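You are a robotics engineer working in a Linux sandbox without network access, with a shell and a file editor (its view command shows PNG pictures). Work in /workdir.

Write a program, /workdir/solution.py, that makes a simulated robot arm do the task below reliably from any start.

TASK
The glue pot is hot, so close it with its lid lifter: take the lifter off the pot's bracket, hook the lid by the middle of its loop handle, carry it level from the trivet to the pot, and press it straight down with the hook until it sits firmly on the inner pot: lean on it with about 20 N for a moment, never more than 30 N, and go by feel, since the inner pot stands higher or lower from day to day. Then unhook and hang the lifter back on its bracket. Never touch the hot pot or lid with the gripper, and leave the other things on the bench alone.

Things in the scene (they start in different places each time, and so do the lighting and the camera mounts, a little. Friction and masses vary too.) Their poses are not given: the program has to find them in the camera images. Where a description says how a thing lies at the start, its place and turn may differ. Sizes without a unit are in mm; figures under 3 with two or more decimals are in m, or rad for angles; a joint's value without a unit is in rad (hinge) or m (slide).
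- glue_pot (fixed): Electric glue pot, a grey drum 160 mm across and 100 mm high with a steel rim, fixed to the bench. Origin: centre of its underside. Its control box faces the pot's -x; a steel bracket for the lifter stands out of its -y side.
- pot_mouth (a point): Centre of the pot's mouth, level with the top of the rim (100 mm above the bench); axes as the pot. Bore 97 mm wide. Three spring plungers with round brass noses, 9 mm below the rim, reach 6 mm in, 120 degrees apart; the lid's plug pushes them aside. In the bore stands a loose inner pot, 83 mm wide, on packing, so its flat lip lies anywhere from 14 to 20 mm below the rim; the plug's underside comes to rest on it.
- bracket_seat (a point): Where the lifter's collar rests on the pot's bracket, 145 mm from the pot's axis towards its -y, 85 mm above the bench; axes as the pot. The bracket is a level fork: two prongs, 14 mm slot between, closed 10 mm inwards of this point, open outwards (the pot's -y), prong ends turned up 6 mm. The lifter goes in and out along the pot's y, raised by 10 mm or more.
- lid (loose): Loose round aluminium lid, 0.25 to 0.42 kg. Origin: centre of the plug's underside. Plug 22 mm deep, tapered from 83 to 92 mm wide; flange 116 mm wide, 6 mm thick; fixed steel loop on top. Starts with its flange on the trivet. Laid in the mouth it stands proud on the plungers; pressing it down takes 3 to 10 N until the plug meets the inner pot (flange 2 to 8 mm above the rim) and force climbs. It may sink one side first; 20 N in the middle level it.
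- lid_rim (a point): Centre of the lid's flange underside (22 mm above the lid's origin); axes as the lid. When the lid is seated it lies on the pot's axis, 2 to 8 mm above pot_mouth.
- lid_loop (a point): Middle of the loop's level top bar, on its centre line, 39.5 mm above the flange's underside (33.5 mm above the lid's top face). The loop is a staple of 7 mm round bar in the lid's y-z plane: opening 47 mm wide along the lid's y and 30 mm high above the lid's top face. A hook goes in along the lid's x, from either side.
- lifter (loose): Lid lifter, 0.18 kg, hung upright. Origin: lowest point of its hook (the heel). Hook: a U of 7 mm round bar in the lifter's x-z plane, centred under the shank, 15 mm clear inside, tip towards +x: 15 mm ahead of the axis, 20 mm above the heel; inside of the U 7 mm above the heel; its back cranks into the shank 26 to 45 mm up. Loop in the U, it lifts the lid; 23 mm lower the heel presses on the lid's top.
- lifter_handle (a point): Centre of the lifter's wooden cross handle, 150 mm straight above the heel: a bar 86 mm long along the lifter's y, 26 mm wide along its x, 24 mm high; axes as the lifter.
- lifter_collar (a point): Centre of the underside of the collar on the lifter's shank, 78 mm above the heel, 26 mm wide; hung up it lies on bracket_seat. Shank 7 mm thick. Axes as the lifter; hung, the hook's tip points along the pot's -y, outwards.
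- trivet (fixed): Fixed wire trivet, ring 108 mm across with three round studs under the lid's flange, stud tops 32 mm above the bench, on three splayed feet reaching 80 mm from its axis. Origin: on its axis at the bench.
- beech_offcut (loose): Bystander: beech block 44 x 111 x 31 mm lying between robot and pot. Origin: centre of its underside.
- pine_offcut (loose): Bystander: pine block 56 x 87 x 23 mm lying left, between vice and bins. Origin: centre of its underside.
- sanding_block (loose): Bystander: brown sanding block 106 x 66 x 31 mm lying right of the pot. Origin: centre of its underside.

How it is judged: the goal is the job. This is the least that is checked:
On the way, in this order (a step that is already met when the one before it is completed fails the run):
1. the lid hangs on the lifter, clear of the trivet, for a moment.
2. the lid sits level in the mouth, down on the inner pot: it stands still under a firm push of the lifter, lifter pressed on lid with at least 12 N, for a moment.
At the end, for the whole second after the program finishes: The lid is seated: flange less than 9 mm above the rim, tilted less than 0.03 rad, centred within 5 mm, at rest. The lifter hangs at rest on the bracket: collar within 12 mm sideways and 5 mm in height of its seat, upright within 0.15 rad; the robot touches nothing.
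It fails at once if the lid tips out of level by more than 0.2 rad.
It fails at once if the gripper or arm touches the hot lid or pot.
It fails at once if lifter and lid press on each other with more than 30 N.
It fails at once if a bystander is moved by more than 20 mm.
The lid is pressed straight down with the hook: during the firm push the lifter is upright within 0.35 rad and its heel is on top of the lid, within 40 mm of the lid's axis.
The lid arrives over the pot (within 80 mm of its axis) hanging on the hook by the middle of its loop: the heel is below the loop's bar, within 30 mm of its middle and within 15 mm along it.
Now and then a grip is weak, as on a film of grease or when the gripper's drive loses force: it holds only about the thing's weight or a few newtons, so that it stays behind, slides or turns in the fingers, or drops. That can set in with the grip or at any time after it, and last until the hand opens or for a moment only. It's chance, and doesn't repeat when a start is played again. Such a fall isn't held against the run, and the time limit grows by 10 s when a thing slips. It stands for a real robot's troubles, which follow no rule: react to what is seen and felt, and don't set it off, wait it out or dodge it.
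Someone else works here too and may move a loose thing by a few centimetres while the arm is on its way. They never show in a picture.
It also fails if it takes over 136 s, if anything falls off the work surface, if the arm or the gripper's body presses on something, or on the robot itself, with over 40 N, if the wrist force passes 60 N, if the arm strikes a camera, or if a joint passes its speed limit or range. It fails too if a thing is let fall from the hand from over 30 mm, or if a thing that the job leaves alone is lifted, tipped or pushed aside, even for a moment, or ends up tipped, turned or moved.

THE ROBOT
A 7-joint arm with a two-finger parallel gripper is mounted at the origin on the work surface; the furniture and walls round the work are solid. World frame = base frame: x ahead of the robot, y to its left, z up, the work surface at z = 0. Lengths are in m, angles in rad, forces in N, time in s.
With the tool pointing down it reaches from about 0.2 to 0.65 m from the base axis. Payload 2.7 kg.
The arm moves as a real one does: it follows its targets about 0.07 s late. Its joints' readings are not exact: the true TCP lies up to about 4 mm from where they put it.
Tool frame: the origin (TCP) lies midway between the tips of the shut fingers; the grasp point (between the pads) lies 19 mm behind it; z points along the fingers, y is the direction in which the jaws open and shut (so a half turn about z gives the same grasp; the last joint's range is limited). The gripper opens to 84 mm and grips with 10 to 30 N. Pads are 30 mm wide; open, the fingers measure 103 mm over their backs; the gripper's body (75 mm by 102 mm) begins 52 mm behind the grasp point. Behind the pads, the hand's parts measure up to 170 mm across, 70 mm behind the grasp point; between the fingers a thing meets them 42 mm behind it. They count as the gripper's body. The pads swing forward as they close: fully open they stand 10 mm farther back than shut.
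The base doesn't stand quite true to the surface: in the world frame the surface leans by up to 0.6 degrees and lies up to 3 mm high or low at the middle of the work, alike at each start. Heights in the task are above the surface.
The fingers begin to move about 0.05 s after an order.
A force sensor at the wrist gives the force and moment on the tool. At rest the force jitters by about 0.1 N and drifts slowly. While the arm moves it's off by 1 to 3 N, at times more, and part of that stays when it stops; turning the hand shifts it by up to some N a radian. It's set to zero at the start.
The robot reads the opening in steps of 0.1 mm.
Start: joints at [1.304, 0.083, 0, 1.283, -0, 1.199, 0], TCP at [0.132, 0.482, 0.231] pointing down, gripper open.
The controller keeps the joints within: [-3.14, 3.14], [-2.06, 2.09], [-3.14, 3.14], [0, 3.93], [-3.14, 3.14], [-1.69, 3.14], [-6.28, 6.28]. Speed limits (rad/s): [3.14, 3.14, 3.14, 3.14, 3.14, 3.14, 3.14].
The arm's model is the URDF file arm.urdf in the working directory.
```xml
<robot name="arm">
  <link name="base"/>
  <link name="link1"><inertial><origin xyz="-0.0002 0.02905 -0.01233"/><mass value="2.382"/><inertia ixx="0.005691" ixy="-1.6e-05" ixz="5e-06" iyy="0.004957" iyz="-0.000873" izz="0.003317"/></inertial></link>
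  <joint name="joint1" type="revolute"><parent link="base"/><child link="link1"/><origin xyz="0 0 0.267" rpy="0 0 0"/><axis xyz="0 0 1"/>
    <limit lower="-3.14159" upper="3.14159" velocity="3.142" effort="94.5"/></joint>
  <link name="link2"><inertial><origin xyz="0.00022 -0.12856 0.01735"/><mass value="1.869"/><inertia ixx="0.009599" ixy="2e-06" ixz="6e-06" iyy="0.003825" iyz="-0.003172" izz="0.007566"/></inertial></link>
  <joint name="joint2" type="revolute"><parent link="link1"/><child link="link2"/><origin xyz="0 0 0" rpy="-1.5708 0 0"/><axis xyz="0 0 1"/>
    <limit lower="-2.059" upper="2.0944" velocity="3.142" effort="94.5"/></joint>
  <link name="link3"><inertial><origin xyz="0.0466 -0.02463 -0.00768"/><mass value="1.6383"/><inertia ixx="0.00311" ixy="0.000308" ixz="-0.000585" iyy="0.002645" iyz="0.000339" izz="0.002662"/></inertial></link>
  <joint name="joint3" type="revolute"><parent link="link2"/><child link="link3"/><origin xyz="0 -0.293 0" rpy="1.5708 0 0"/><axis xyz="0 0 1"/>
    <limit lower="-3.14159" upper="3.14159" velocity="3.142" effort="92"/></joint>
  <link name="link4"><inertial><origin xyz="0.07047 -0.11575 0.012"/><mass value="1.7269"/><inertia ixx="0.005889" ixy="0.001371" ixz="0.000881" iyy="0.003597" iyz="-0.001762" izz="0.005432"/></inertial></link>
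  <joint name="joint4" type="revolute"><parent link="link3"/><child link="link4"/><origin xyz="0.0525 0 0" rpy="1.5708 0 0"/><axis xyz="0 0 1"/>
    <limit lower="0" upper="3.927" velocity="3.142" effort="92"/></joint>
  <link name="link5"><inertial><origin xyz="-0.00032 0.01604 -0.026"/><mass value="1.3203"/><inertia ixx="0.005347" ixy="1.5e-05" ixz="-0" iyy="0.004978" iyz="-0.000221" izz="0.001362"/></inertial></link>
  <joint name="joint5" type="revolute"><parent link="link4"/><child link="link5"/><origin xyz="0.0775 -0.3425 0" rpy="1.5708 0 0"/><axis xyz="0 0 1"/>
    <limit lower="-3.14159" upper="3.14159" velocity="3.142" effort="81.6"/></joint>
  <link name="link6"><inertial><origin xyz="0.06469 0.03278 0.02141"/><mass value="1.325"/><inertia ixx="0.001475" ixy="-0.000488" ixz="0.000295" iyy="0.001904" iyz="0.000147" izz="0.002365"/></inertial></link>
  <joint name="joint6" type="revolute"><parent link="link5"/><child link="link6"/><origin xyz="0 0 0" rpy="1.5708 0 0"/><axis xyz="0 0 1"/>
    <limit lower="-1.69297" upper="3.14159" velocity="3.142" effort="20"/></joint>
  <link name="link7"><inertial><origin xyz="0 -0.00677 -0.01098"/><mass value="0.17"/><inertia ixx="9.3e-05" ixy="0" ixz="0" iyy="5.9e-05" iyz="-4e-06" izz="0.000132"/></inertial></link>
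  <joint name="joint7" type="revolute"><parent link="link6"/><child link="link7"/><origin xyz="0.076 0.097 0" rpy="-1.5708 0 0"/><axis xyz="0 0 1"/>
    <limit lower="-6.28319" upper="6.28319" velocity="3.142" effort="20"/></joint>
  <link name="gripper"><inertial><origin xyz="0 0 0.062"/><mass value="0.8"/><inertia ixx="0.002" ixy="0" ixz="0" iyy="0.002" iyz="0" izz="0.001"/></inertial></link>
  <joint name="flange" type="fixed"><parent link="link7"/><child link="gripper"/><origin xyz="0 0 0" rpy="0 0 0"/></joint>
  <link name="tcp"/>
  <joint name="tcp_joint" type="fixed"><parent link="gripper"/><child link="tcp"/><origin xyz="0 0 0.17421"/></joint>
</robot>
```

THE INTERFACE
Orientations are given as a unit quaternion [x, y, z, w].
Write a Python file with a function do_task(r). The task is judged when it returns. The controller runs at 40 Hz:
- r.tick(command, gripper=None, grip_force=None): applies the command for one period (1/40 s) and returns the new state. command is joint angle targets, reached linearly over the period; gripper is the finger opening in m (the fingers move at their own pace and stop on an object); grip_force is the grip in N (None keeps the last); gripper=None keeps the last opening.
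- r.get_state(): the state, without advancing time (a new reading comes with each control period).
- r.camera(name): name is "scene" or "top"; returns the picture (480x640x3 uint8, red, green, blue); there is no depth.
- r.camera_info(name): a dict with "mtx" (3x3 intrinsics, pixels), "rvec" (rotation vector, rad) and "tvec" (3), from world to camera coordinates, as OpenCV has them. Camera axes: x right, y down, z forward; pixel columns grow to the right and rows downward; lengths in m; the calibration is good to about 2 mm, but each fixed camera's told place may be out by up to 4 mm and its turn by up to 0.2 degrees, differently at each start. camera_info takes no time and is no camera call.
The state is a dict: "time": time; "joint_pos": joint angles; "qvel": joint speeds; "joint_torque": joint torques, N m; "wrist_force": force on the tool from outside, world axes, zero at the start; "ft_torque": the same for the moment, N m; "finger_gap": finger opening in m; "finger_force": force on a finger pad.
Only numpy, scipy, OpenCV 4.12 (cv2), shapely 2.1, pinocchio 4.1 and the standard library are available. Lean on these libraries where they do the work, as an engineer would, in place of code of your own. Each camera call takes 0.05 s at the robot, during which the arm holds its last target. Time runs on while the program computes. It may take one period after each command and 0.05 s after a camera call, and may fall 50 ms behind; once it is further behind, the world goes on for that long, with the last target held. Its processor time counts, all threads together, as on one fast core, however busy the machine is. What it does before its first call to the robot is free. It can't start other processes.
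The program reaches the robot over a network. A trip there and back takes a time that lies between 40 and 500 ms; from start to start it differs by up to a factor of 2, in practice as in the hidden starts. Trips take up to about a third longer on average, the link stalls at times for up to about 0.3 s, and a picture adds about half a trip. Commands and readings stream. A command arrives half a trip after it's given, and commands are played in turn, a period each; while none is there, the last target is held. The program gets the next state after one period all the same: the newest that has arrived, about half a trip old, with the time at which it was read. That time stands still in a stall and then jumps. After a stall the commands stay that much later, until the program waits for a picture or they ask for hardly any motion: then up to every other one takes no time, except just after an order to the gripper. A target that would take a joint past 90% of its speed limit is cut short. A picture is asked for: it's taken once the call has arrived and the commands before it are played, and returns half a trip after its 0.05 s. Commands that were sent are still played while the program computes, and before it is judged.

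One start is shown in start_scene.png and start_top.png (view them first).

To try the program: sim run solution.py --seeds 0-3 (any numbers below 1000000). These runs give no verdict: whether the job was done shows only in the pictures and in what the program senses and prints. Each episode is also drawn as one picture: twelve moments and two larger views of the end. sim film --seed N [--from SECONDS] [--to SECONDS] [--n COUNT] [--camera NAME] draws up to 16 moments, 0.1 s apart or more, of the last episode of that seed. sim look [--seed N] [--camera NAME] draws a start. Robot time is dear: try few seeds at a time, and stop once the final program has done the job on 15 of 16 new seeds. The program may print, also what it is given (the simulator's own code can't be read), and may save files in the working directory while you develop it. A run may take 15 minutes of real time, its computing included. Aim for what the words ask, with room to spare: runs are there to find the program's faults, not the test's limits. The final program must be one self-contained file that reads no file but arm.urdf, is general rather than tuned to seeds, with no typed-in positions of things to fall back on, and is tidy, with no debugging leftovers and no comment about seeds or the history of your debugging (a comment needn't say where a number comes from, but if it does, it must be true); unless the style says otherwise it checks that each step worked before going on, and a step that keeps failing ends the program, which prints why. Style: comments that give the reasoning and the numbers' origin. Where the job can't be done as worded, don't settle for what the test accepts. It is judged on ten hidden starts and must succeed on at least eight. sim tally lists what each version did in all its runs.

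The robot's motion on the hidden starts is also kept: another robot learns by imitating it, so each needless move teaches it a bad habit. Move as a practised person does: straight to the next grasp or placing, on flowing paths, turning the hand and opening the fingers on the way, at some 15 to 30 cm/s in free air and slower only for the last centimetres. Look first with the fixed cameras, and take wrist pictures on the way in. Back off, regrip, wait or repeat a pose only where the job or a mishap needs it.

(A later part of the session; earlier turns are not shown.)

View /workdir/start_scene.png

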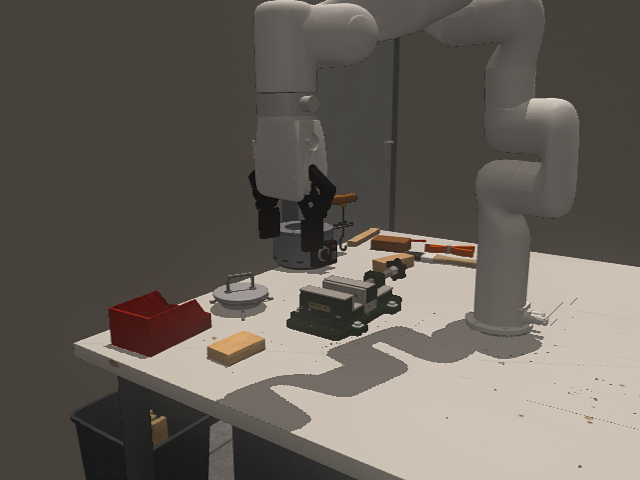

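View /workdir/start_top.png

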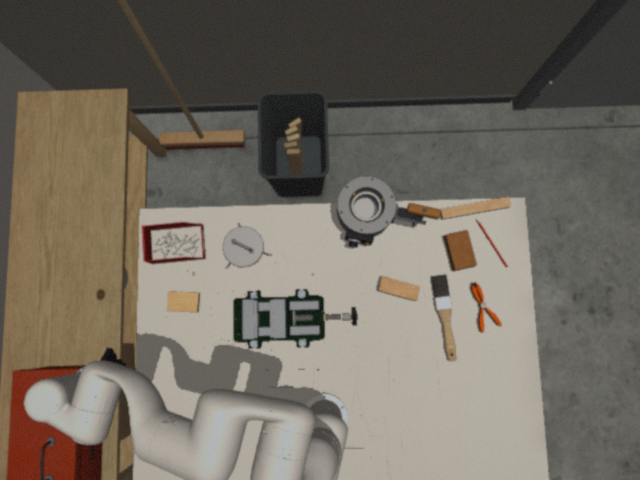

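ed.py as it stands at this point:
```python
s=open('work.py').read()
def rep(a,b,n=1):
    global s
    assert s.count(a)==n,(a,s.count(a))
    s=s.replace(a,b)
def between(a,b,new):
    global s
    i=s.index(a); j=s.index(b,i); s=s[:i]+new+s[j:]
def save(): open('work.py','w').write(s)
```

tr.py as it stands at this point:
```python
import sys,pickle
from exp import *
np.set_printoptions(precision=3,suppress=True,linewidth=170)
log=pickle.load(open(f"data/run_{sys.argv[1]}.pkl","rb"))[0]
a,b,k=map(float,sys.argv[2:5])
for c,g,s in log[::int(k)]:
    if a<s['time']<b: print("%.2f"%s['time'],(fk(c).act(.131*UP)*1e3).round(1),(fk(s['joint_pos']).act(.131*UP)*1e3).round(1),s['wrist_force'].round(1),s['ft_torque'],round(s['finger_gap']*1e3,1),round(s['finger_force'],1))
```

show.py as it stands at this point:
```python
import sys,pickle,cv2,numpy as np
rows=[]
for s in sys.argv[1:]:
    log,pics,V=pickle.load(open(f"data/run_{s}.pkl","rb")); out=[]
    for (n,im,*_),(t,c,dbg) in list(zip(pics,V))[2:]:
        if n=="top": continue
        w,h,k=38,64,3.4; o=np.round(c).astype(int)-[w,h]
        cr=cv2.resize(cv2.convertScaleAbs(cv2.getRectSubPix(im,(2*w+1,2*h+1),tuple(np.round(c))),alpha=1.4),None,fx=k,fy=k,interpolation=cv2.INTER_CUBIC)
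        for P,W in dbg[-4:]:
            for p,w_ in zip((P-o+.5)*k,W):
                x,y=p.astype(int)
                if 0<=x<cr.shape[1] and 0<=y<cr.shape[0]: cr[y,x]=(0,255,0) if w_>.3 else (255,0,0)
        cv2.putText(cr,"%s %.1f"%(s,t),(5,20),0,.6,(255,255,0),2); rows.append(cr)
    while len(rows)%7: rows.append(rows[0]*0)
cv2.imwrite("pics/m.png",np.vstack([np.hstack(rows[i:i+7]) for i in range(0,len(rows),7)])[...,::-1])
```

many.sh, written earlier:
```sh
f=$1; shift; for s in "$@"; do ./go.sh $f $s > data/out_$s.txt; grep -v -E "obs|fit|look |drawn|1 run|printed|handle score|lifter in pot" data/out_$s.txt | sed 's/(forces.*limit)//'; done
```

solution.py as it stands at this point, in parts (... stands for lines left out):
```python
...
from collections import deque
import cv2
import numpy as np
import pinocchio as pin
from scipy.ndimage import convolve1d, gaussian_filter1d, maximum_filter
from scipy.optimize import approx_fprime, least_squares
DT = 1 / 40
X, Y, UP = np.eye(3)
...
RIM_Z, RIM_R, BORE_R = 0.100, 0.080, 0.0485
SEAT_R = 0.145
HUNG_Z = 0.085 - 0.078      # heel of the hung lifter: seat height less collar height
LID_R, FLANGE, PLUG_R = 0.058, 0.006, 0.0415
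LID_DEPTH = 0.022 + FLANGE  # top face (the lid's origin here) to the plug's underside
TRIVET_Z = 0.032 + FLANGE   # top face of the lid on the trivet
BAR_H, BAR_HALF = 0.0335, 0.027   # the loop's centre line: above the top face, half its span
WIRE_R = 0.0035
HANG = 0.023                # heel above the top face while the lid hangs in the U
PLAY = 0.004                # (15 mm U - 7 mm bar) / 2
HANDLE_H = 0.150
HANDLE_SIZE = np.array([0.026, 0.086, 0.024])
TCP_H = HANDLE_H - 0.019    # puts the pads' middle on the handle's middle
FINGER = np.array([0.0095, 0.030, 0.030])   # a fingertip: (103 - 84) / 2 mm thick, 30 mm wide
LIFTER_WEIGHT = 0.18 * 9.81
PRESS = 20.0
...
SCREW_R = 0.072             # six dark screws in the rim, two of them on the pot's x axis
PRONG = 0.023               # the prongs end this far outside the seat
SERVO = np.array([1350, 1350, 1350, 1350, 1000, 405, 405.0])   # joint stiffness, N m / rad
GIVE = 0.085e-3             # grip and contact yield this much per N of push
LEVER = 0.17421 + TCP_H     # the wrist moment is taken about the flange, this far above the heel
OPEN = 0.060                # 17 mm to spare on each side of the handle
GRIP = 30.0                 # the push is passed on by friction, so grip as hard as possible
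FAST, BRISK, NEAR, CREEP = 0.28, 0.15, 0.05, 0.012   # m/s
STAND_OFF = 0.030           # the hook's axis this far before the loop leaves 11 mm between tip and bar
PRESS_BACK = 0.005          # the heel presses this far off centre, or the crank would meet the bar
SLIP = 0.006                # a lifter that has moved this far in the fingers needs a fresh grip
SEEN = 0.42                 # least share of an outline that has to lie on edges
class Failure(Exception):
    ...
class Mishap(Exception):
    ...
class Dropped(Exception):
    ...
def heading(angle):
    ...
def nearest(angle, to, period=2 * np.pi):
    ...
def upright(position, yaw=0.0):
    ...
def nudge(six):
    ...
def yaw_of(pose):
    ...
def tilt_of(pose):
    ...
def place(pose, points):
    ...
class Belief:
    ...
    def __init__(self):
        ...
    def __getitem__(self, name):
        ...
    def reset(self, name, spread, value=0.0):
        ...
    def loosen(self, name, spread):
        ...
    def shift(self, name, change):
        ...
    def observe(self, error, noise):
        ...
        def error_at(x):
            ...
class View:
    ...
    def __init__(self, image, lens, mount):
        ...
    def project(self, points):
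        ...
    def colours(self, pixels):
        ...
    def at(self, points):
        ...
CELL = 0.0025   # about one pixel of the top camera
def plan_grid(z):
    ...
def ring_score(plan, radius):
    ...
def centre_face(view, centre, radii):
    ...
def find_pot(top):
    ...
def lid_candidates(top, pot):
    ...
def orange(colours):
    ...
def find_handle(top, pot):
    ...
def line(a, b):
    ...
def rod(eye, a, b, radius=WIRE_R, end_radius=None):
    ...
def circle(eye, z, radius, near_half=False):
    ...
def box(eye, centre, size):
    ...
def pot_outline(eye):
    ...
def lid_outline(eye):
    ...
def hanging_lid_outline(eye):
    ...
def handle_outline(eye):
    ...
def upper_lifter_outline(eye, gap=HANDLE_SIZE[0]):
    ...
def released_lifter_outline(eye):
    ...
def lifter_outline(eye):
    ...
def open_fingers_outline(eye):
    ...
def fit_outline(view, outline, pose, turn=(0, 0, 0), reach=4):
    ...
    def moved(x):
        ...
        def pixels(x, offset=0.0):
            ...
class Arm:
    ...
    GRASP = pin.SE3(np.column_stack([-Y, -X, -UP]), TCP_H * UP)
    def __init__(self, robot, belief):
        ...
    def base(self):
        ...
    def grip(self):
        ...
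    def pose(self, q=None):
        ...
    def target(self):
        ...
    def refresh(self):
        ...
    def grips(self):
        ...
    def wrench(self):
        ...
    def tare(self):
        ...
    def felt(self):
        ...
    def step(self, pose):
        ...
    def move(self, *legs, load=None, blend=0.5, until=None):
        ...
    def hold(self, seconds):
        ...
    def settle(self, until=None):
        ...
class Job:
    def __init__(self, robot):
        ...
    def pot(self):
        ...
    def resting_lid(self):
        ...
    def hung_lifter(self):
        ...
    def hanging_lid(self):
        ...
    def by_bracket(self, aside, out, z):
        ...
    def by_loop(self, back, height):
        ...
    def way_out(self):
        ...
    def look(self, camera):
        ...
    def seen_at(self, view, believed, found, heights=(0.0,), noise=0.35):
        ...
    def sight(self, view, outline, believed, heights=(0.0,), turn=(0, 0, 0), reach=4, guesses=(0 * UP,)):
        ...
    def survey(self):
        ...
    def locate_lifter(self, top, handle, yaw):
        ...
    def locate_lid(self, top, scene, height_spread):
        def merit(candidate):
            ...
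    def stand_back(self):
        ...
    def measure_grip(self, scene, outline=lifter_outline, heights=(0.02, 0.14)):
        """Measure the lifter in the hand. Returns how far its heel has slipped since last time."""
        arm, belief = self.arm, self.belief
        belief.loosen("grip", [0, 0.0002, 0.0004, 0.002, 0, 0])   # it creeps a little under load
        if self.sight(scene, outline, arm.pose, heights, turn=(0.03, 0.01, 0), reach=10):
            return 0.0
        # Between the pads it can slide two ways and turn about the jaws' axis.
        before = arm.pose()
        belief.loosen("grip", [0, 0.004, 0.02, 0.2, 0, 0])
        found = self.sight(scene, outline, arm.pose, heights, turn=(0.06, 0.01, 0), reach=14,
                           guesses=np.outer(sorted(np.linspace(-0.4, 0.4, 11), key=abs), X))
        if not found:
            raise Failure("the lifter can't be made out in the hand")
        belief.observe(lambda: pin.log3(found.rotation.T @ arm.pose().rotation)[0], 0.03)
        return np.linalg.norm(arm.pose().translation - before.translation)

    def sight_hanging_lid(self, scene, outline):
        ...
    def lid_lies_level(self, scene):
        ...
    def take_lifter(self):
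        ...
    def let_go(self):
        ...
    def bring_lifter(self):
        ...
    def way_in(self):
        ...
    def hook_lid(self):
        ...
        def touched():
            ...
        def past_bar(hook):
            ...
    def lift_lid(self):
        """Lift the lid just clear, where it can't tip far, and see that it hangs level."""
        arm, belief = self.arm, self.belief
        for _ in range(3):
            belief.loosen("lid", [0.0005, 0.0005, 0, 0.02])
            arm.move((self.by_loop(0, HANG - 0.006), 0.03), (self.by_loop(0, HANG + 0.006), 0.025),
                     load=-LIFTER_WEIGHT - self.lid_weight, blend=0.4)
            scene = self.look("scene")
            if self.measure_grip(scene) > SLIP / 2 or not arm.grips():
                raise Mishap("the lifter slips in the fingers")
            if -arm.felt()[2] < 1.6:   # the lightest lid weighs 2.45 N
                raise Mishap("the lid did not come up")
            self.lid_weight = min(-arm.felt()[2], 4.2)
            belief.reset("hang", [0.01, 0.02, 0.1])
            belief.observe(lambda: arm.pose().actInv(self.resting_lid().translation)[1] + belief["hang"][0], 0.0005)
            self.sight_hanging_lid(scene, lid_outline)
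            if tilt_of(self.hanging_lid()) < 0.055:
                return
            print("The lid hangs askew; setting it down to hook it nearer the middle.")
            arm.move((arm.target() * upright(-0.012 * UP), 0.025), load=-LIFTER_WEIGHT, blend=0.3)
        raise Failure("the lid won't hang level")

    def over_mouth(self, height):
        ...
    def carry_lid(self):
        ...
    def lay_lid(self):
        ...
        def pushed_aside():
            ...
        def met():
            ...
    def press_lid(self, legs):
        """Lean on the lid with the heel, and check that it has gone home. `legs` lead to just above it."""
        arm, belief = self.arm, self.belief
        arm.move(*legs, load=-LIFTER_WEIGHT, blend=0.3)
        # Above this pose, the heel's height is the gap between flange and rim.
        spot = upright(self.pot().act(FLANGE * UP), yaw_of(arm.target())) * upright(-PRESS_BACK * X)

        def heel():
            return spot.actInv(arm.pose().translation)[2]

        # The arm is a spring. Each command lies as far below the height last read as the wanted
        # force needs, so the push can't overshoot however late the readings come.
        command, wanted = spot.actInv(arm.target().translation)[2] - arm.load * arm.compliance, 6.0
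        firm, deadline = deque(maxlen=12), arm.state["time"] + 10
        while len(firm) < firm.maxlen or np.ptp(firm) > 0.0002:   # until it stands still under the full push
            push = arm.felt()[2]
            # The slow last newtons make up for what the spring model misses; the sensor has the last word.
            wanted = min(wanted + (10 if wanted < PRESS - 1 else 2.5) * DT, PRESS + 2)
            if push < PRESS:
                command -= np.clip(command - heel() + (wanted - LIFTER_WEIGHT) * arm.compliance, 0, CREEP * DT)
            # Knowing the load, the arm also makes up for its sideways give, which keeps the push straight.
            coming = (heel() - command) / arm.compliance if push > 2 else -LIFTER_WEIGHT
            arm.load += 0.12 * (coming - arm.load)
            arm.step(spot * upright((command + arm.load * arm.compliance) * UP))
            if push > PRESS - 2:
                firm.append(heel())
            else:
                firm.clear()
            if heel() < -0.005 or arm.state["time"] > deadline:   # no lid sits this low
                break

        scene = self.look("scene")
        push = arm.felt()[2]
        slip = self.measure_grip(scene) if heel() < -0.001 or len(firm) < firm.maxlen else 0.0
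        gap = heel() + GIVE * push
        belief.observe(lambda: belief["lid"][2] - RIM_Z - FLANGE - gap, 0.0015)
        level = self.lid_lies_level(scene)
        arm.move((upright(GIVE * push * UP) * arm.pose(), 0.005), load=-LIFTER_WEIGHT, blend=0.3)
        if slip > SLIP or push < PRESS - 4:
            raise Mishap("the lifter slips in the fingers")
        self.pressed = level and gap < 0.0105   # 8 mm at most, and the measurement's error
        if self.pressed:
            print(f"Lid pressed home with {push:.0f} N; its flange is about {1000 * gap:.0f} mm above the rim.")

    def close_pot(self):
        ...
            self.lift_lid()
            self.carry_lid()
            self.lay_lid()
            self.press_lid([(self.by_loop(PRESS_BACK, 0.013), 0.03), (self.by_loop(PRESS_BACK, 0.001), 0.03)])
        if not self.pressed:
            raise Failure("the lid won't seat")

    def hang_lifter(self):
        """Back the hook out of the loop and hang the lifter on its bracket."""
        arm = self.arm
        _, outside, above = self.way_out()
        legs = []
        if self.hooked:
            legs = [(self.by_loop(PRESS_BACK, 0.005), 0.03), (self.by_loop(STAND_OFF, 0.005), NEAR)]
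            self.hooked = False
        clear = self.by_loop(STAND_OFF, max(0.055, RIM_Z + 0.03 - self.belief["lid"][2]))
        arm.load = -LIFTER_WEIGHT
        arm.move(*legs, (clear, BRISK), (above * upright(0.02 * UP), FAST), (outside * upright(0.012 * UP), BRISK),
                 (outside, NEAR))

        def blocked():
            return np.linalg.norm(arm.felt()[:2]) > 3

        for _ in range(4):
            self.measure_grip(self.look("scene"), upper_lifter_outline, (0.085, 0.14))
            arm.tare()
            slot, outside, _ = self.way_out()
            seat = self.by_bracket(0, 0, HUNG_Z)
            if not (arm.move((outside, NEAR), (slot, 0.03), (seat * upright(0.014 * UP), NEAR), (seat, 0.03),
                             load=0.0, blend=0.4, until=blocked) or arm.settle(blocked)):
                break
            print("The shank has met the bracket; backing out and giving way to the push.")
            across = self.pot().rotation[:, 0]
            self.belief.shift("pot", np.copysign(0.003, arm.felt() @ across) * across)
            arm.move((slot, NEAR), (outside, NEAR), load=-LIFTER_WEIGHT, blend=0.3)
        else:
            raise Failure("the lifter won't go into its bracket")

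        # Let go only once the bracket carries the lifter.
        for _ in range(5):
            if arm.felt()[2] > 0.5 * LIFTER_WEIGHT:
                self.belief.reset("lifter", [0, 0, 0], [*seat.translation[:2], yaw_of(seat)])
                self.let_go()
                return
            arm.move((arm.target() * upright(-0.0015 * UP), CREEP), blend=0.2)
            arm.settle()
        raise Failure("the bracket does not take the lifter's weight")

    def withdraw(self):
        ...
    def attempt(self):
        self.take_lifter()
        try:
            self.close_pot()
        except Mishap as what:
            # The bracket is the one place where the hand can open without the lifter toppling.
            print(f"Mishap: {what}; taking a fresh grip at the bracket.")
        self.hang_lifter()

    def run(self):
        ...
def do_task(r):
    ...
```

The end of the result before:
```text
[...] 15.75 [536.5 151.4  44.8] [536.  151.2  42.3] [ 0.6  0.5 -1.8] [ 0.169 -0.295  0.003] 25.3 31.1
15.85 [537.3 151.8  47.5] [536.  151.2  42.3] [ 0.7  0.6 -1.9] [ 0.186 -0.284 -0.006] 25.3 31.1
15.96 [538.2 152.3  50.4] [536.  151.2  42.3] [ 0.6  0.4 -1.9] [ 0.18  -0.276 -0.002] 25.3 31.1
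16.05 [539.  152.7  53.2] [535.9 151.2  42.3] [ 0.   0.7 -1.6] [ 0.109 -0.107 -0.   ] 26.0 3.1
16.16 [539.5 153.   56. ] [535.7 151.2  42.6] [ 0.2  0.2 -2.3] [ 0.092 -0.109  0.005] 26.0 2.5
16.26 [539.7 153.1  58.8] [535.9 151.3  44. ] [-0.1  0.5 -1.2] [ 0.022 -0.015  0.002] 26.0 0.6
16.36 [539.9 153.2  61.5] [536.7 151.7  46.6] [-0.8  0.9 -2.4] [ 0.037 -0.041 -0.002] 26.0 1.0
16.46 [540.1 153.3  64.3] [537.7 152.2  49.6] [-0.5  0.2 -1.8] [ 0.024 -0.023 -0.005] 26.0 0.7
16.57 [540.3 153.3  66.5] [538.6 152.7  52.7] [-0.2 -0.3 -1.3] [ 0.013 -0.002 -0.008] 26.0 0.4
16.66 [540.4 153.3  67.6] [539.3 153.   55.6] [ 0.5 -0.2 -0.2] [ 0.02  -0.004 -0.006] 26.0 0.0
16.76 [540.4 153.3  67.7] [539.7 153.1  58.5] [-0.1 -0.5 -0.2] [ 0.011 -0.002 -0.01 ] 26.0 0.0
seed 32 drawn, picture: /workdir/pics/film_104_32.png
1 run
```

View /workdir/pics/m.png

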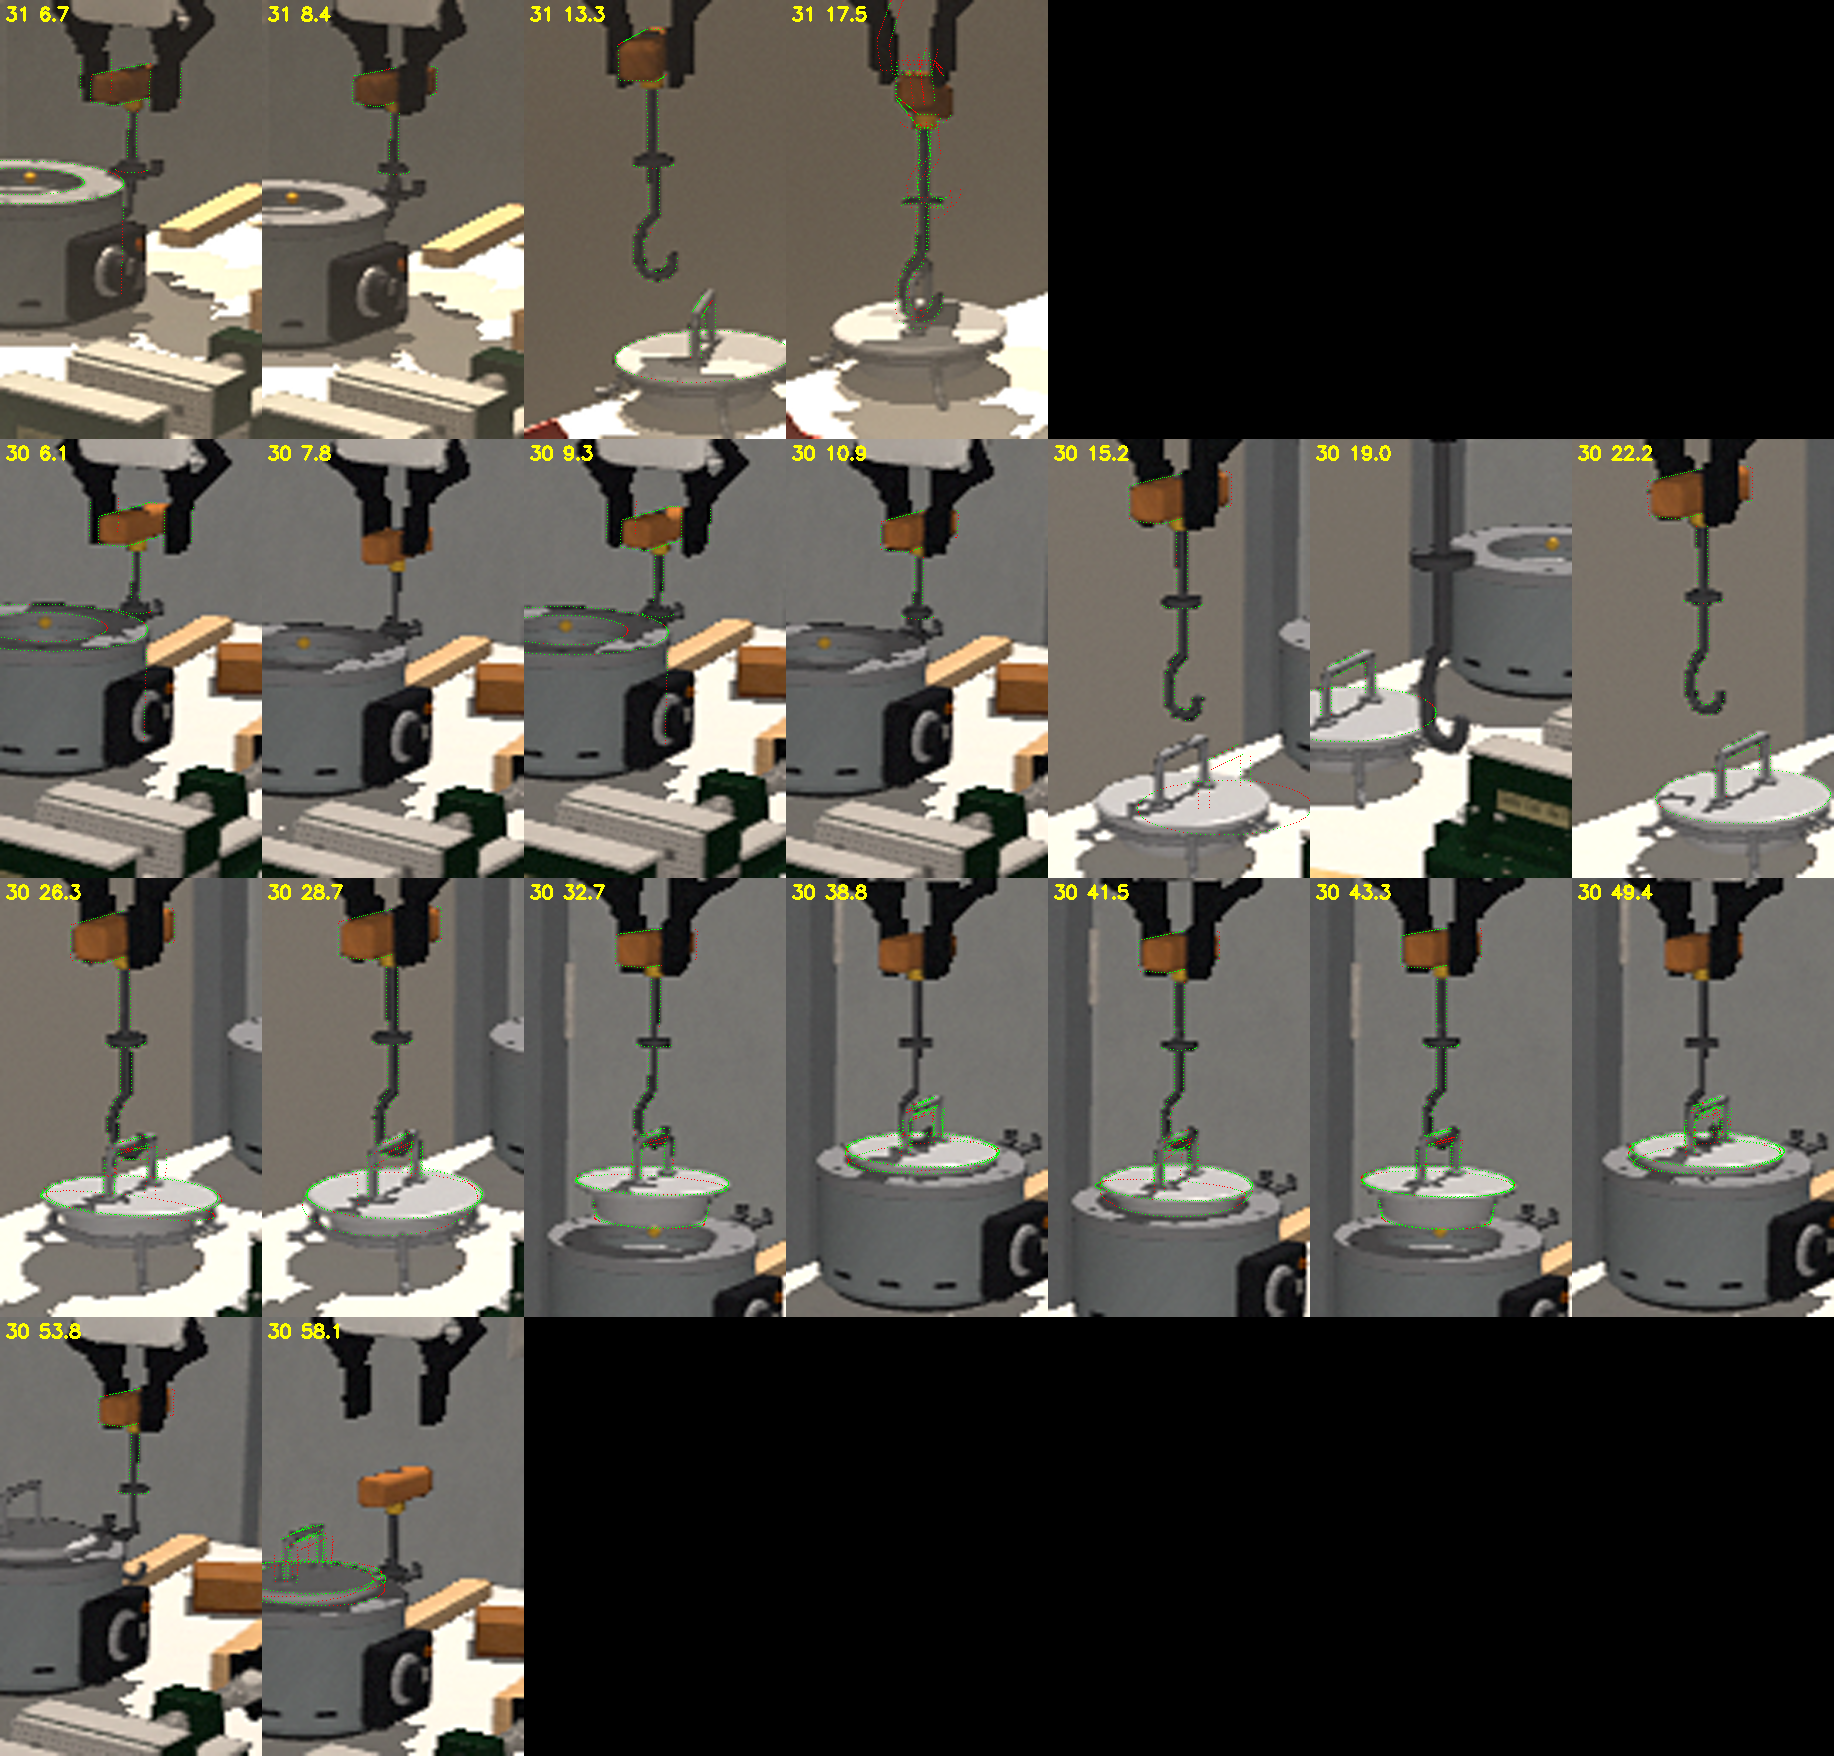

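```bash
cd /workdir; python3 - <<'E'
from ed import *
rep('''        # Between the pads it can slide two ways and turn about the jaws' axis.''','''        # Between the pads it can slide two ways and turn about the jaws' axis; in a slack grip it also rocks.''')
rep("[0, 0.004, 0.02, 0.2, 0, 0]","[0.002, 0.004, 0.02, 0.2, 0.02, 0]")
rep('''    def hang_lifter(self):''','''    def renew_grip(self):
        """The grip is too weak to carry the lifter: stand it on the lid and grip it again there."""
        arm, belief = self.arm, self.belief
        arm.move((self.by_loop(PRESS_BACK, 0), NEAR), load=0.0, blend=0.2)
        # The slack pads slide along the handle until it is in their middle again.
        belief.reset("grip", [0.0003, 0.004, 0.002, 0.05, 0.004, 0.004], belief["grip"] * [0, 1, 0, 1, 0, 0])
        arm.move((self.by_loop(PRESS_BACK, 0), 0.02), blend=0.2, until=lambda: arm.grips())
        # Open for an instant only: standing on its heel, the lifter soon topples.
        arm.opening = HANDLE_SIZE[0] + 0.006
        arm.hold(0.1)
        arm.opening = 0.0
        arm.hold(0.2)
        self.measure_grip(self.look("scene"))

    def hang_lifter(self):''')
rep("until=lambda: arm.grips()","until=arm.grips")
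rep('''            # The bracket is the one place where the hand can open without the lifter toppling.
            print(f"Mishap: {what}; taking a fresh grip at the bracket.")
''','''            # On the bracket the lifter hangs straight by itself, so a grip taken there is a true one.
            print(f"Mishap: {what}; taking a fresh grip at the bracket.")
            if self.hooked and not self.arm.grips():
                self.renew_grip()
''')
rep("slip = self.measure_grip(scene) if heel() < -0.001 or len(firm) < firm.maxlen else 0.0","slip = self.measure_grip(scene) if heel() < -0.001 or push < PRESS - 4 else 0.0")
save()
E
F="base|Lid pressed|cand|score"
python3 inj.py lift_lid 2 9999 0.02605; bash many.sh inj_run.py 31| grep -vE "$F"; python3 inj.py press_lid 60 9999 0.02605; bash many.sh inj_run.py 33| grep -vE "$F"
```

```text
seed 31: ran (22.32 s, 0.66 s of it while the program computed)
  peaks : {'wrist_N': 2.33, 'joint_speed': 0.32}
      held in pot frame [   0.2 -144.9  -77.7] [-0.  -0.7  0.5  0.   0.  -0. ] [ 0.02 -0.01 -1.84]
      touch 15.4583 [ 0.32  0.29 -0.21] -0.5
      regauged [   5.2    2.9  -25.6 -123.9    7.3    0. ]
    Mishap: the lifter slips in the fingers; taking a fresh grip at the bracket.
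    Stopped: the lifter can't be made out in the hand.
seed 33: ran (56.19 s, 0.59 s of it while the program computed)
  peaks : {'wrist_N': 17.32, 'joint_speed': 0.27}
      held in pot frame [  -2.3 -145.4  -78.5] [ 0.   1.8 -0.9  0.1 -0.  -0. ] [-0.02  0.04 -2.2 ]
      touch 14.3833 [0.89 0.07 0.05] -0.3
      hang [ 0.6  7.2 -0.3]
      hang [ 0.5  9.2 -3.9]
      landed 22.8333 [ -0.2   0.1 -11. ] [ 0.05 -0.08 -2.1 ] 3.87
      regauged [-0.4  2.2 10.9 -6.6  2.4 -0. ]
      pressed 11.5 gap 5.1 slip 12.8 [ 0.5  0.2 11.5]
      level? 0.014 [-0.8 -0.1  4.5]
    Mishap: the lifter slips in the fingers; taking a fresh grip at the bracket.
      hung [-0.45  0.21  4.25]
      held in pot frame [   0.6 -144.8  -77.6] [-0.  -0.3  0.5 -0.1  0.  -0. ] [ 0.    0.01 -2.28]
      pressed 18.8 gap 4.4 slip 0.0 [ 1.4 -0.3 18.8]
      level? 0.012 [-1.2  0.4  3.8]
      hung [-0.37  0.18  3.15]
      level? 0.025 [-1.3  0.6  3.7]
    The pot is closed and the lifter hangs on its bracket.
```

```bash
cd /workdir; python3 tr.py 31 17.4 22 6;  python3 tr.py 33 25 31 8; sim film --seed 31 --from 17.5 --to 21.5 --n 8
```

```text
17.71 [541.5 153.1  67.3] [540.4 153.4  67.7] [-0.6 -0.1 -0.2] [ 0.015  0.016 -0.   ] 26.0 0.0
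17.85 [546.7 151.4  65.1] [540.4 153.4  67.7] [-0.6 -0.1 -0.1] [ 0.022  0.01  -0.017] 26.0 0.0
17.99 [551.9 149.7  62.9] [540.4 153.4  67.7] [-0.7 -0.1 -0.2] [ 0.013  0.009 -0.012] 26.0 0.0
18.14 [552.9 149.3  62.4] [540.8 153.2  67.6] [-0.7 -0.7 -0.4] [ 0.004  0.007 -0.004] 26.0 0.0
18.29 [552.8 149.   60.9] [545.3 151.3  66. ] [-0.2  0.1 -0.1] [ 0.028  0.019 -0.013] 26.0 0.0
18.43 [552.6 148.4  58. ] [549.5 150.4  64. ] [-0.7  0.4 -0.9] [ 0.052  0.027 -0.011] 26.0 0.0
18.59 [552.4 147.8  55.1] [552.5 150.   62.2] [-0.2  0.3 -0.6] [ 0.082  0.036 -0.01 ] 26.0 0.0
18.75 [552.2 147.2  52.1] [552.9 149.5  61.8] [-0.4  0.6  0.2] [ 0.069  0.03  -0.009] 26.0 0.0
18.90 [552.  146.6  49.2] [552.7 148.7  59. ] [-0.7  0.5 -0.2] [ 0.061  0.037 -0.001] 26.0 0.0
19.05 [551.7 146.   46.3] [552.4 148.   56.2] [-0.  -0.9 -0.4] [ 0.072  0.038 -0.014] 26.0 0.0
19.20 [551.5 145.4  43.4] [552.3 147.5  53.4] [-0.7 -0.9  0.2] [ 0.055  0.028 -0.007] 26.0 0.0
19.35 [551.3 144.8  40.4] [552.  146.9  50.5] [-0.1 -0.1 -0.1] [ 0.076  0.032 -0.007] 26.0 0.0
19.50 [551.1 144.3  37.6] [551.8 146.3  47.5] [-0.6  0.1  0.1] [ 0.075  0.037 -0.008] 26.0 0.0
19.65 [551.1 144.1  37.1] [551.6 145.7  44.6] [-0.1 -0.1 -0.4] [ 0.075  0.034 -0.   ] 26.0 0.0
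19.79 [551.1 144.1  37.1] [551.4 145.1  41.8] [ 0.2  0.  -0.6] [0.066 0.033 0.   ] 26.0 0.0
25.13 [533.3 -90.9 105.6] [535.9 -91.3 111.1] [0.2 0.1 3.2] [ 0.02  -0.067  0.004] 26.0 1.6
25.33 [532.7 -90.8 103.5] [535.6 -91.2 109.8] [ 0.2 -0.2  5. ] [ 0.033 -0.108 -0.009] 26.0 2.6
25.53 [532.3 -90.8 101.7] [535.2 -91.  107.9] [0.4 0.1 6.4] [ 0.039 -0.143 -0.002] 26.1 3.3
25.73 [532.1 -90.7  99.9] [535.1 -91.  106.5] [ 0.7 -0.   8.2] [ 0.049 -0.166 -0.009] 26.1 3.9
25.93 [531.9 -90.7  98.3] [535.1 -91.  105.1] [0.8 0.3 8.7] [ 0.057 -0.167  0.005] 26.1 4.2
26.13 [531.7 -90.7  96.3] [535.  -91.  103.4] [0.7 0.  9.2] [ 0.063 -0.182  0.006] 26.1 4.5
26.33 [531.5 -90.6  94.9] [534.9 -91.  102. ] [0.6 0.3 9.2] [ 0.059 -0.172 -0.003] 26.1 4.5
27.27 [531.8 -90.7  95.3] [534.5 -90.9  98.6] [0.4 0.3 9.5] [ 0.059 -0.14   0.002] 26.1 4.7
27.45 [532.8 -90.8  96.8] [534.5 -90.9  98.6] [0.3 0.2 9.6] [ 0.067 -0.137 -0.005] 26.1 4.7
27.66 [533.8 -90.9  98.3] [534.5 -90.9  98.7] [0.5 0.1 7.5] [ 0.052 -0.157  0.004] 26.1 4.6
27.87 [534.7 -91.   99.7] [534.5 -90.9  98.9] [0.6 0.1 3.9] [ 0.042 -0.191  0.006] 26.1 4.4
28.06 [535.  -91.  100.2] [534.6 -90.9  99.1] [ 0.4 -0.   0.5] [ 0.024 -0.181  0.002] 26.1 4.1
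28.26 [535.6 -92.4  98.9] [534.5 -90.9  99.4] [-0.2 -0.1 -1.8] [ 0.011 -0.015  0.004] 26.1 2.7
28.47 [535.7 -92.5  99.4] [534.6 -90.9  99.6] [-0.1 -0.1 -1.9] [ 0.011 -0.002 -0.006] 26.1 2.6
28.67 [536.  -92.4 103.2] [535.7 -92.3  99. ] [-0.1 -0.4  1.1] [ 0.018 -0.032 -0.01 ] 26.1 0.6
28.87 [536.2 -92.4 107.2] [535.6 -92.4  99.3] [-0.  -0.1 -1.8] [ 0.008 -0.016 -0.005] 26.1 0.6
29.06 [536.4 -92.3 109.6] [535.7 -92.4 102.7] [-0.5 -0.2 -1.2] [ 0.003 -0.019 -0.003] 26.0 0.3
29.26 [536.4 -92.3 109.6] [536.2 -92.4 107.1] [-0.8 -0.2  0.4] [0.004 0.009 0.004] 26.0 0.0
30.01 [536.9 -92.4 110.3] [536.5 -92.4 109.9] [-0.4 -0.1  0.6] [ 0.006  0.07  -0.   ] 25.4 30.7
30.22 [536.9 -92.4 111.8] [536.5 -92.4 109.9] [-0.4 -0.   0.6] [ 0.01   0.071 -0.003] 25.4 30.7
30.41 [540.  -91.8 115.2] [536.6 -92.4 110.1] [-0.2 -0.3 -1.2] [0.005 0.035 0.002] 25.4 30.4
30.62 [548.9 -90.5 115.7] [536.3 -92.2 111. ] [-0.2 -0.1 -2.2] [ 0.014  0.011 -0.   ] 25.4 30.3
30.82 [558.1 -89.2 118. ] [539.3 -91.8 114.4] [-0.6 -0.1 -1.3] [0.005 0.026 0.006] 25.4 30.3
picture: /workdir/pics/part_0_31.png
```

```bash
cd /workdir; python3 - <<'E'
from ed import *
between("        arm.move((self.by_loop(PRESS_BACK, 0), NEAR), load=0.0","        # Open for an instant",'''        # The slack pads slide straight up or down the handle until it is in their middle again.
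        belief.reset("grip", [0.0003, 0.004, 0.002, 0.05, 0.004, 0.004])
        here = arm.target()
        standing = upright((belief["lid"][2] - here.translation[2]) * UP) * here
        arm.move((standing, 0.02), load=0.0, blend=0.2, until=arm.grips)
''')
save()
E
F="base|Lid pressed|cand|score"
python3 inj.py lift_lid 2 9999 0.02605; bash many.sh inj_run.py 31| grep -vE "$F"
```

```text
seed 31: ran (21.97 s, 0.66 s of it while the program computed)
  peaks : {'wrist_N': 2.33, 'joint_speed': 0.32}
      held in pot frame [   0.2 -144.9  -77.7] [-0.  -0.6  0.5  0.1  0.  -0. ] [ 0.02 -0.01 -1.91]
      touch 15.4583 [ 0.33  0.26 -0.2 ] -0.5
      regauged [   5.3    3.   -25.9 -124.1    9.3    0. ]
    Mishap: the lifter slips in the fingers; taking a fresh grip at the bracket.
    Stopped: the lifter can't be made out in the hand.
```

```bash
cd /workdir; tail -19 data/out_31.txt; python3 show.py 31
```

View /workdir/pics/m.png

```text
          obs [8.6] 0.2 sig
      regauged [   5.3    3.   -25.9 -124.1    9.3    0. ]
    Mishap: the lifter slips in the fingers; taking a fresh grip at the bracket.
      look scene 20.3 [538.6 154.9  37.9] [0.02 0.01 1.69] 0.0
        fit lifter_outline q 0.33 [-4.9 -3.8 -2.2  4.5 -5.8  0. ]
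        fit lifter_outline q 0.33 [-4.9 -3.8 -2.2  4.7 -5.7  0. ]
        fit lifter_outline q 0.32 [-3.6 -4.1  1.5 14.2  3.3  0. ]
        fit lifter_outline q 0.27 [ -2.2   1.7  -8.8 -34.2  -6.2   0. ]
        fit lifter_outline q 0.29 [ -2.6   2.3 -10.9 -38.  -10.1   0. ]
        fit lifter_outline q 0.24 [ -7.1  -2.5 -10.4  17.    8.2   0. ]
        fit lifter_outline q 0.23 [-7.2 -3.  -9.4 69.7 17.9  0. ]
        fit lifter_outline q 0.30 [ -3.2   2.  -11.7  48.9  -0.1   0. ]
        fit lifter_outline q 0.24 [ -9.   -4.5 -10.   44.    7.1   0. ]
        fit lifter_outline q 0.30 [ -1.    1.3  -5.3 -22.5  -7.8   0. ]
        fit lifter_outline q 0.32 [ -9.9 -10.4   1.5 -53.8  -3.6   0. ]
        fit lifter_outline q 0.21 [-10.4  -2.  -20.   35.6   2.    0. ]
    Stopped: the lifter can't be made out in the hand.
seed 31 drawn, picture: /workdir/pics/film_107_31.png
1 run
```

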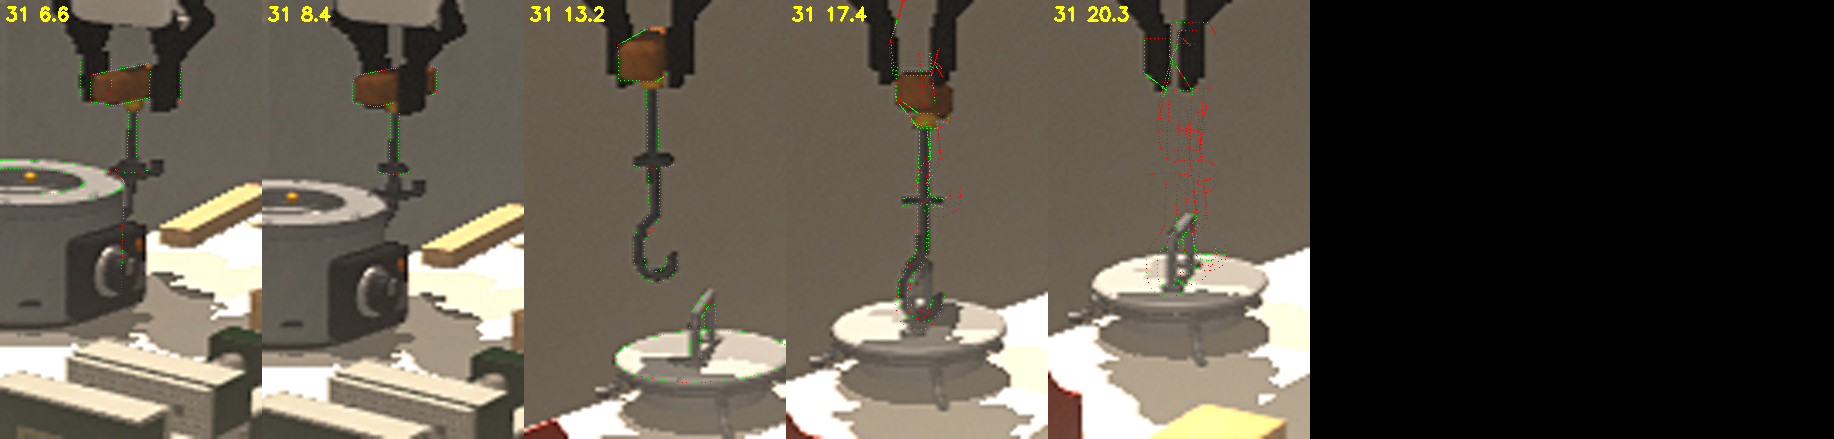

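```bash
cd /workdir; python3 - <<'E'
from ed import *
rep('''                     load=-LIFTER_WEIGHT - self.lid_weight, blend=0.4)''','''                     load=-LIFTER_WEIGHT - self.lid_weight, blend=0.4, until=lambda: not arm.grips())''')
save()
E
F="base|Lid pressed|cand|score"
python3 inj.py lift_lid 2 9999 0.02605; bash many.sh inj_run.py 31| grep -vE "$F"; python3 inj.py press_lid 60 9999 0.02605; bash many.sh inj_run.py 33| grep -vE "$F"
```

```text
seed 31: ran (62.4 s, 0.56 s of it while the program computed)
  peaks : {'wrist_N': 18.45, 'joint_speed': 0.32}
      held in pot frame [   0.2 -144.9  -77.7] [-0.  -0.6  0.5  0.1  0.  -0. ] [ 0.01  0.01 -1.85]
      touch 15.4333 [ 0.33  0.33 -0.19] -0.5
      regauged [  1.7   0.1 -15.2 -18.1  12.7  -0. ]
    Mishap: the lifter slips in the fingers; taking a fresh grip at the bracket.
      hung [-0.25  0.1   2.83]
      held in pot frame [-1.000e-01 -1.454e+02 -7.770e+01] [-0.  -0.6  0.4 -0.2  0.  -0. ] [ 0.04  0.03 -2.  ]
      touch 36.2583 [ 0.44  0.3  -0.53] -0.8
      hang [  3.    6.3 -30.1]
    The lid hangs askew; setting it down to hook it nearer the middle.
      hang [ 0.1 17.4 -8.7]
      hang [  0.4  23.8 -33.5]
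      landed 47.6667 [ -0.2   0.3 -12.6] [-0.1  -0.13 -1.82] 3.49
      pressed 19.9 gap 7.7 slip 0.0 [ 0.5  0.1 19.9]
      level? 0.017 [-0.1  0.3  7.1]
      hung [-0.23  0.14  1.84]
      level? 0.007 [0.1 0.4 7.1]
    The pot is closed and the lifter hangs on its bracket.
seed 33: ran (38.46 s, 0.36 s of it while the program computed)
  peaks : {'wrist_N': 18.05, 'joint_speed': 0.27}
      held in pot frame [  -1.7 -145.4  -77.8] [ 0.   1.5 -0.1  0.5 -0.  -0. ] [-0.04 -0.04 -2.  ]
      touch 14.3917 [0.43 0.03 0.15] 0.3
      hang [ 0.7  5.6 -5.2]
      hang [0.8 4.2 6.6]
      landed 23.0083 [ -0.3   0.1 -12.1] [-0.11 -0.06 -1.76] 3.74
      pressed 19.4 gap 2.5 slip 0.0 [ 1.   0.3 19.4]
      level? 0.014 [-0.5 -0.7  3.4]
      hung [ 0.03 -0.01  0.14]
      hung [-0.05 -0.    2.43]
      level? 0.024 [-0.9  0.2  3.2]
    The pot is closed and the lifter hangs on its bracket.
```

```bash
cd /workdir; grep -v "#DBG" work.py > solution.py; grep -n -i -E "dbg|VIEWS|seed" solution.py; awk 'length>120{print FNR}' solution.py; sim run solution.py --seeds 500-507
```

```text
seed 500: ran (36.07 s, 0.35 s of it while the program computed)
  peaks (forces smoothed over 0.04 s; joint_speed as a share of its limit): {'wrist_N': 18.19, 'joint_speed': 0.4}
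  printed:
    Lid pressed home with 20 N; its flange is about 7 mm above the rim.
    The pot is closed and the lifter hangs on its bracket.
seed 501: ran (36.85 s, 0.34 s of it while the program computed)
  peaks (forces smoothed over 0.04 s; joint_speed as a share of its limit): {'wrist_N': 18.42, 'joint_speed': 0.33}
  printed:
    Lid pressed home with 20 N; its flange is about 7 mm above the rim.
    The pot is closed and the lifter hangs on its bracket.
seed 502: ran (35.0 s, 0.33 s of it while the program computed)
  peaks (forces smoothed over 0.04 s; joint_speed as a share of its limit): {'wrist_N': 20.06, 'joint_speed': 0.28}
  printed:
    Lid pressed home with 22 N; its flange is about 4 mm above the rim.
    The pot is closed and the lifter hangs on its bracket.
seed 503: ran (38.47 s, 0.32 s of it while the program computed)
  peaks (forces smoothed over 0.04 s; joint_speed as a share of its limit): {'wrist_N': 18.34, 'joint_speed': 0.34}
  printed:
    Lid pressed home with 20 N; its flange is about 7 mm above the rim.
    The pot is closed and the lifter hangs on its bracket.
seed 504: ran (39.38 s, 0.33 s of it while the program computed)
  peaks (forces smoothed over 0.04 s; joint_speed as a share of its limit): {'wrist_N': 19.13, 'joint_speed': 0.32}
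  printed:
    Lid pressed home with 21 N; its flange is about 4 mm above the rim.
    The pot is closed and the lifter hangs on its bracket.
seed 505: ran (37.6 s, 0.33 s of it while the program computed)
  peaks (forces smoothed over 0.04 s; joint_speed as a share of its limit): {'wrist_N': 18.09, 'joint_speed': 0.38}
  printed:
    Lid pressed home with 20 N; its flange is about 8 mm above the rim.
    The pot is closed and the lifter hangs on its bracket.
seed 506: ran (41.07 s, 0.33 s of it while the program computed)
  peaks (forces smoothed over 0.04 s; joint_speed as a share of its limit): {'wrist_N': 19.45, 'joint_speed': 0.27}
  printed:
    The lid hangs askew; setting it down to hook it nearer the middle.
    Lid pressed home with 21 N; its flange is about 4 mm above the rim.
    The pot is closed and the lifter hangs on its bracket.
seed 507: ran (35.45 s, 0.33 s of it while the program computed)
  peaks (forces smoothed over 0.04 s; joint_speed as a share of its limit): {'wrist_N': 17.8, 'joint_speed': 0.3}
  printed:
    Lid pressed home with 19 N; its flange is about 7 mm above the rim.
    The pot is closed and the lifter hangs on its bracket.
seed 500 drawn, picture: /workdir/pics/film_117_500.png
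seed 501 drawn, picture: /workdir/pics/film_117_501.png
seed 502 drawn, picture: /workdir/pics/film_117_502.png
seed 503 drawn, picture: /workdir/pics/film_117_503.png
seed 504 drawn, picture: /workdir/pics/film_117_504.png
seed 505 drawn, picture: /workdir/pics/film_117_505.png
seed 506 drawn, picture: /workdir/pics/film_117_506.png
seed 507 drawn, picture: /workdir/pics/film_117_507.png
8 run
```

View /workdir/pics/film_117_506.png

```bash
cd /workdir; sim film --seed 506 --from 15 --to 26 --n 16
```

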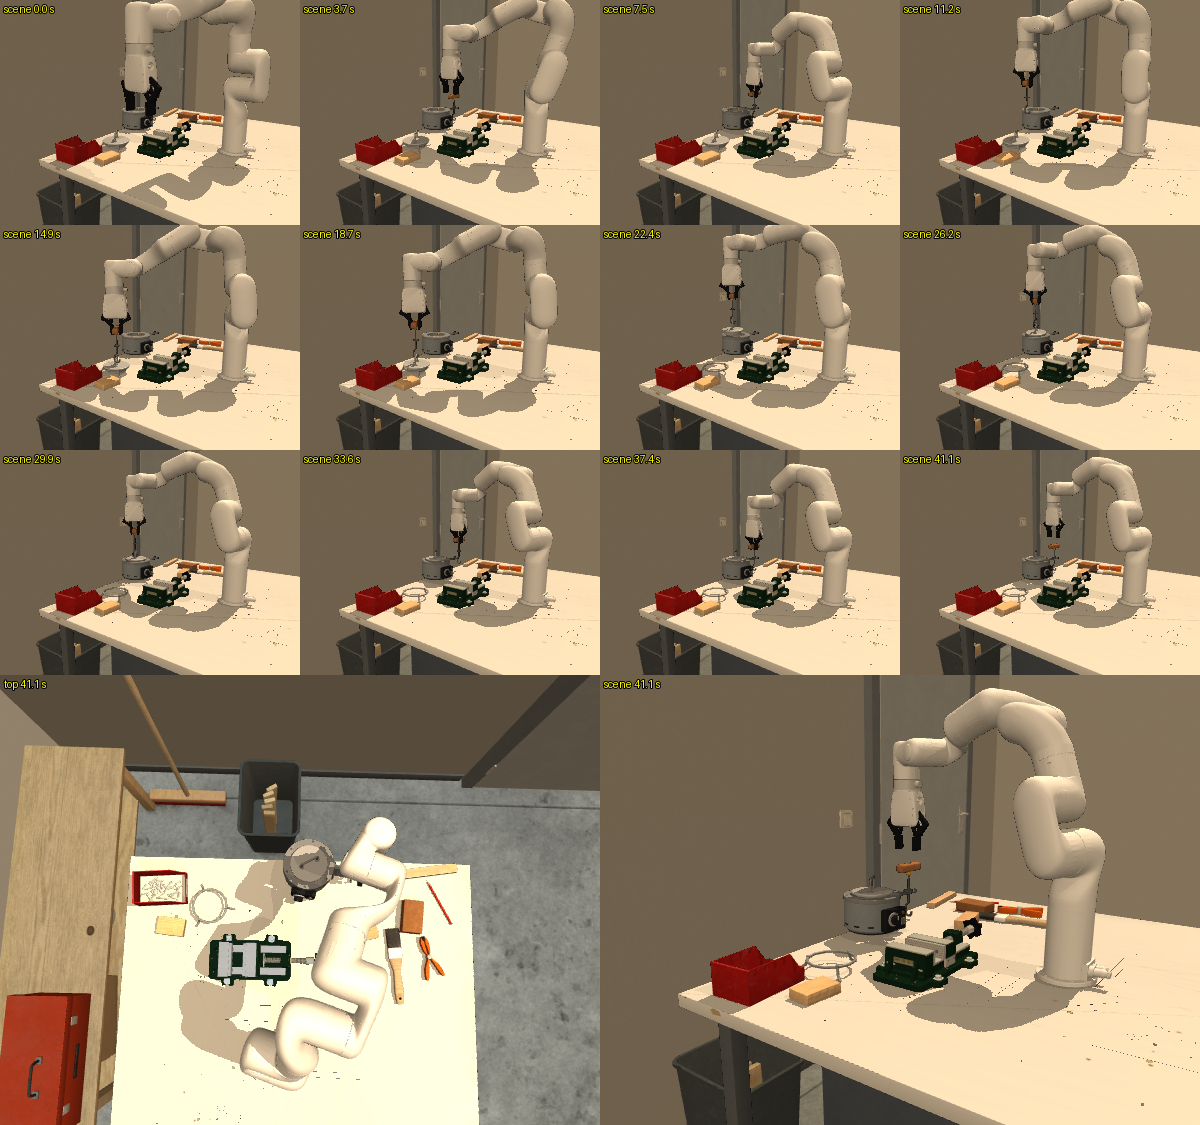

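```text
picture: /workdir/pics/part_1_506.png
```

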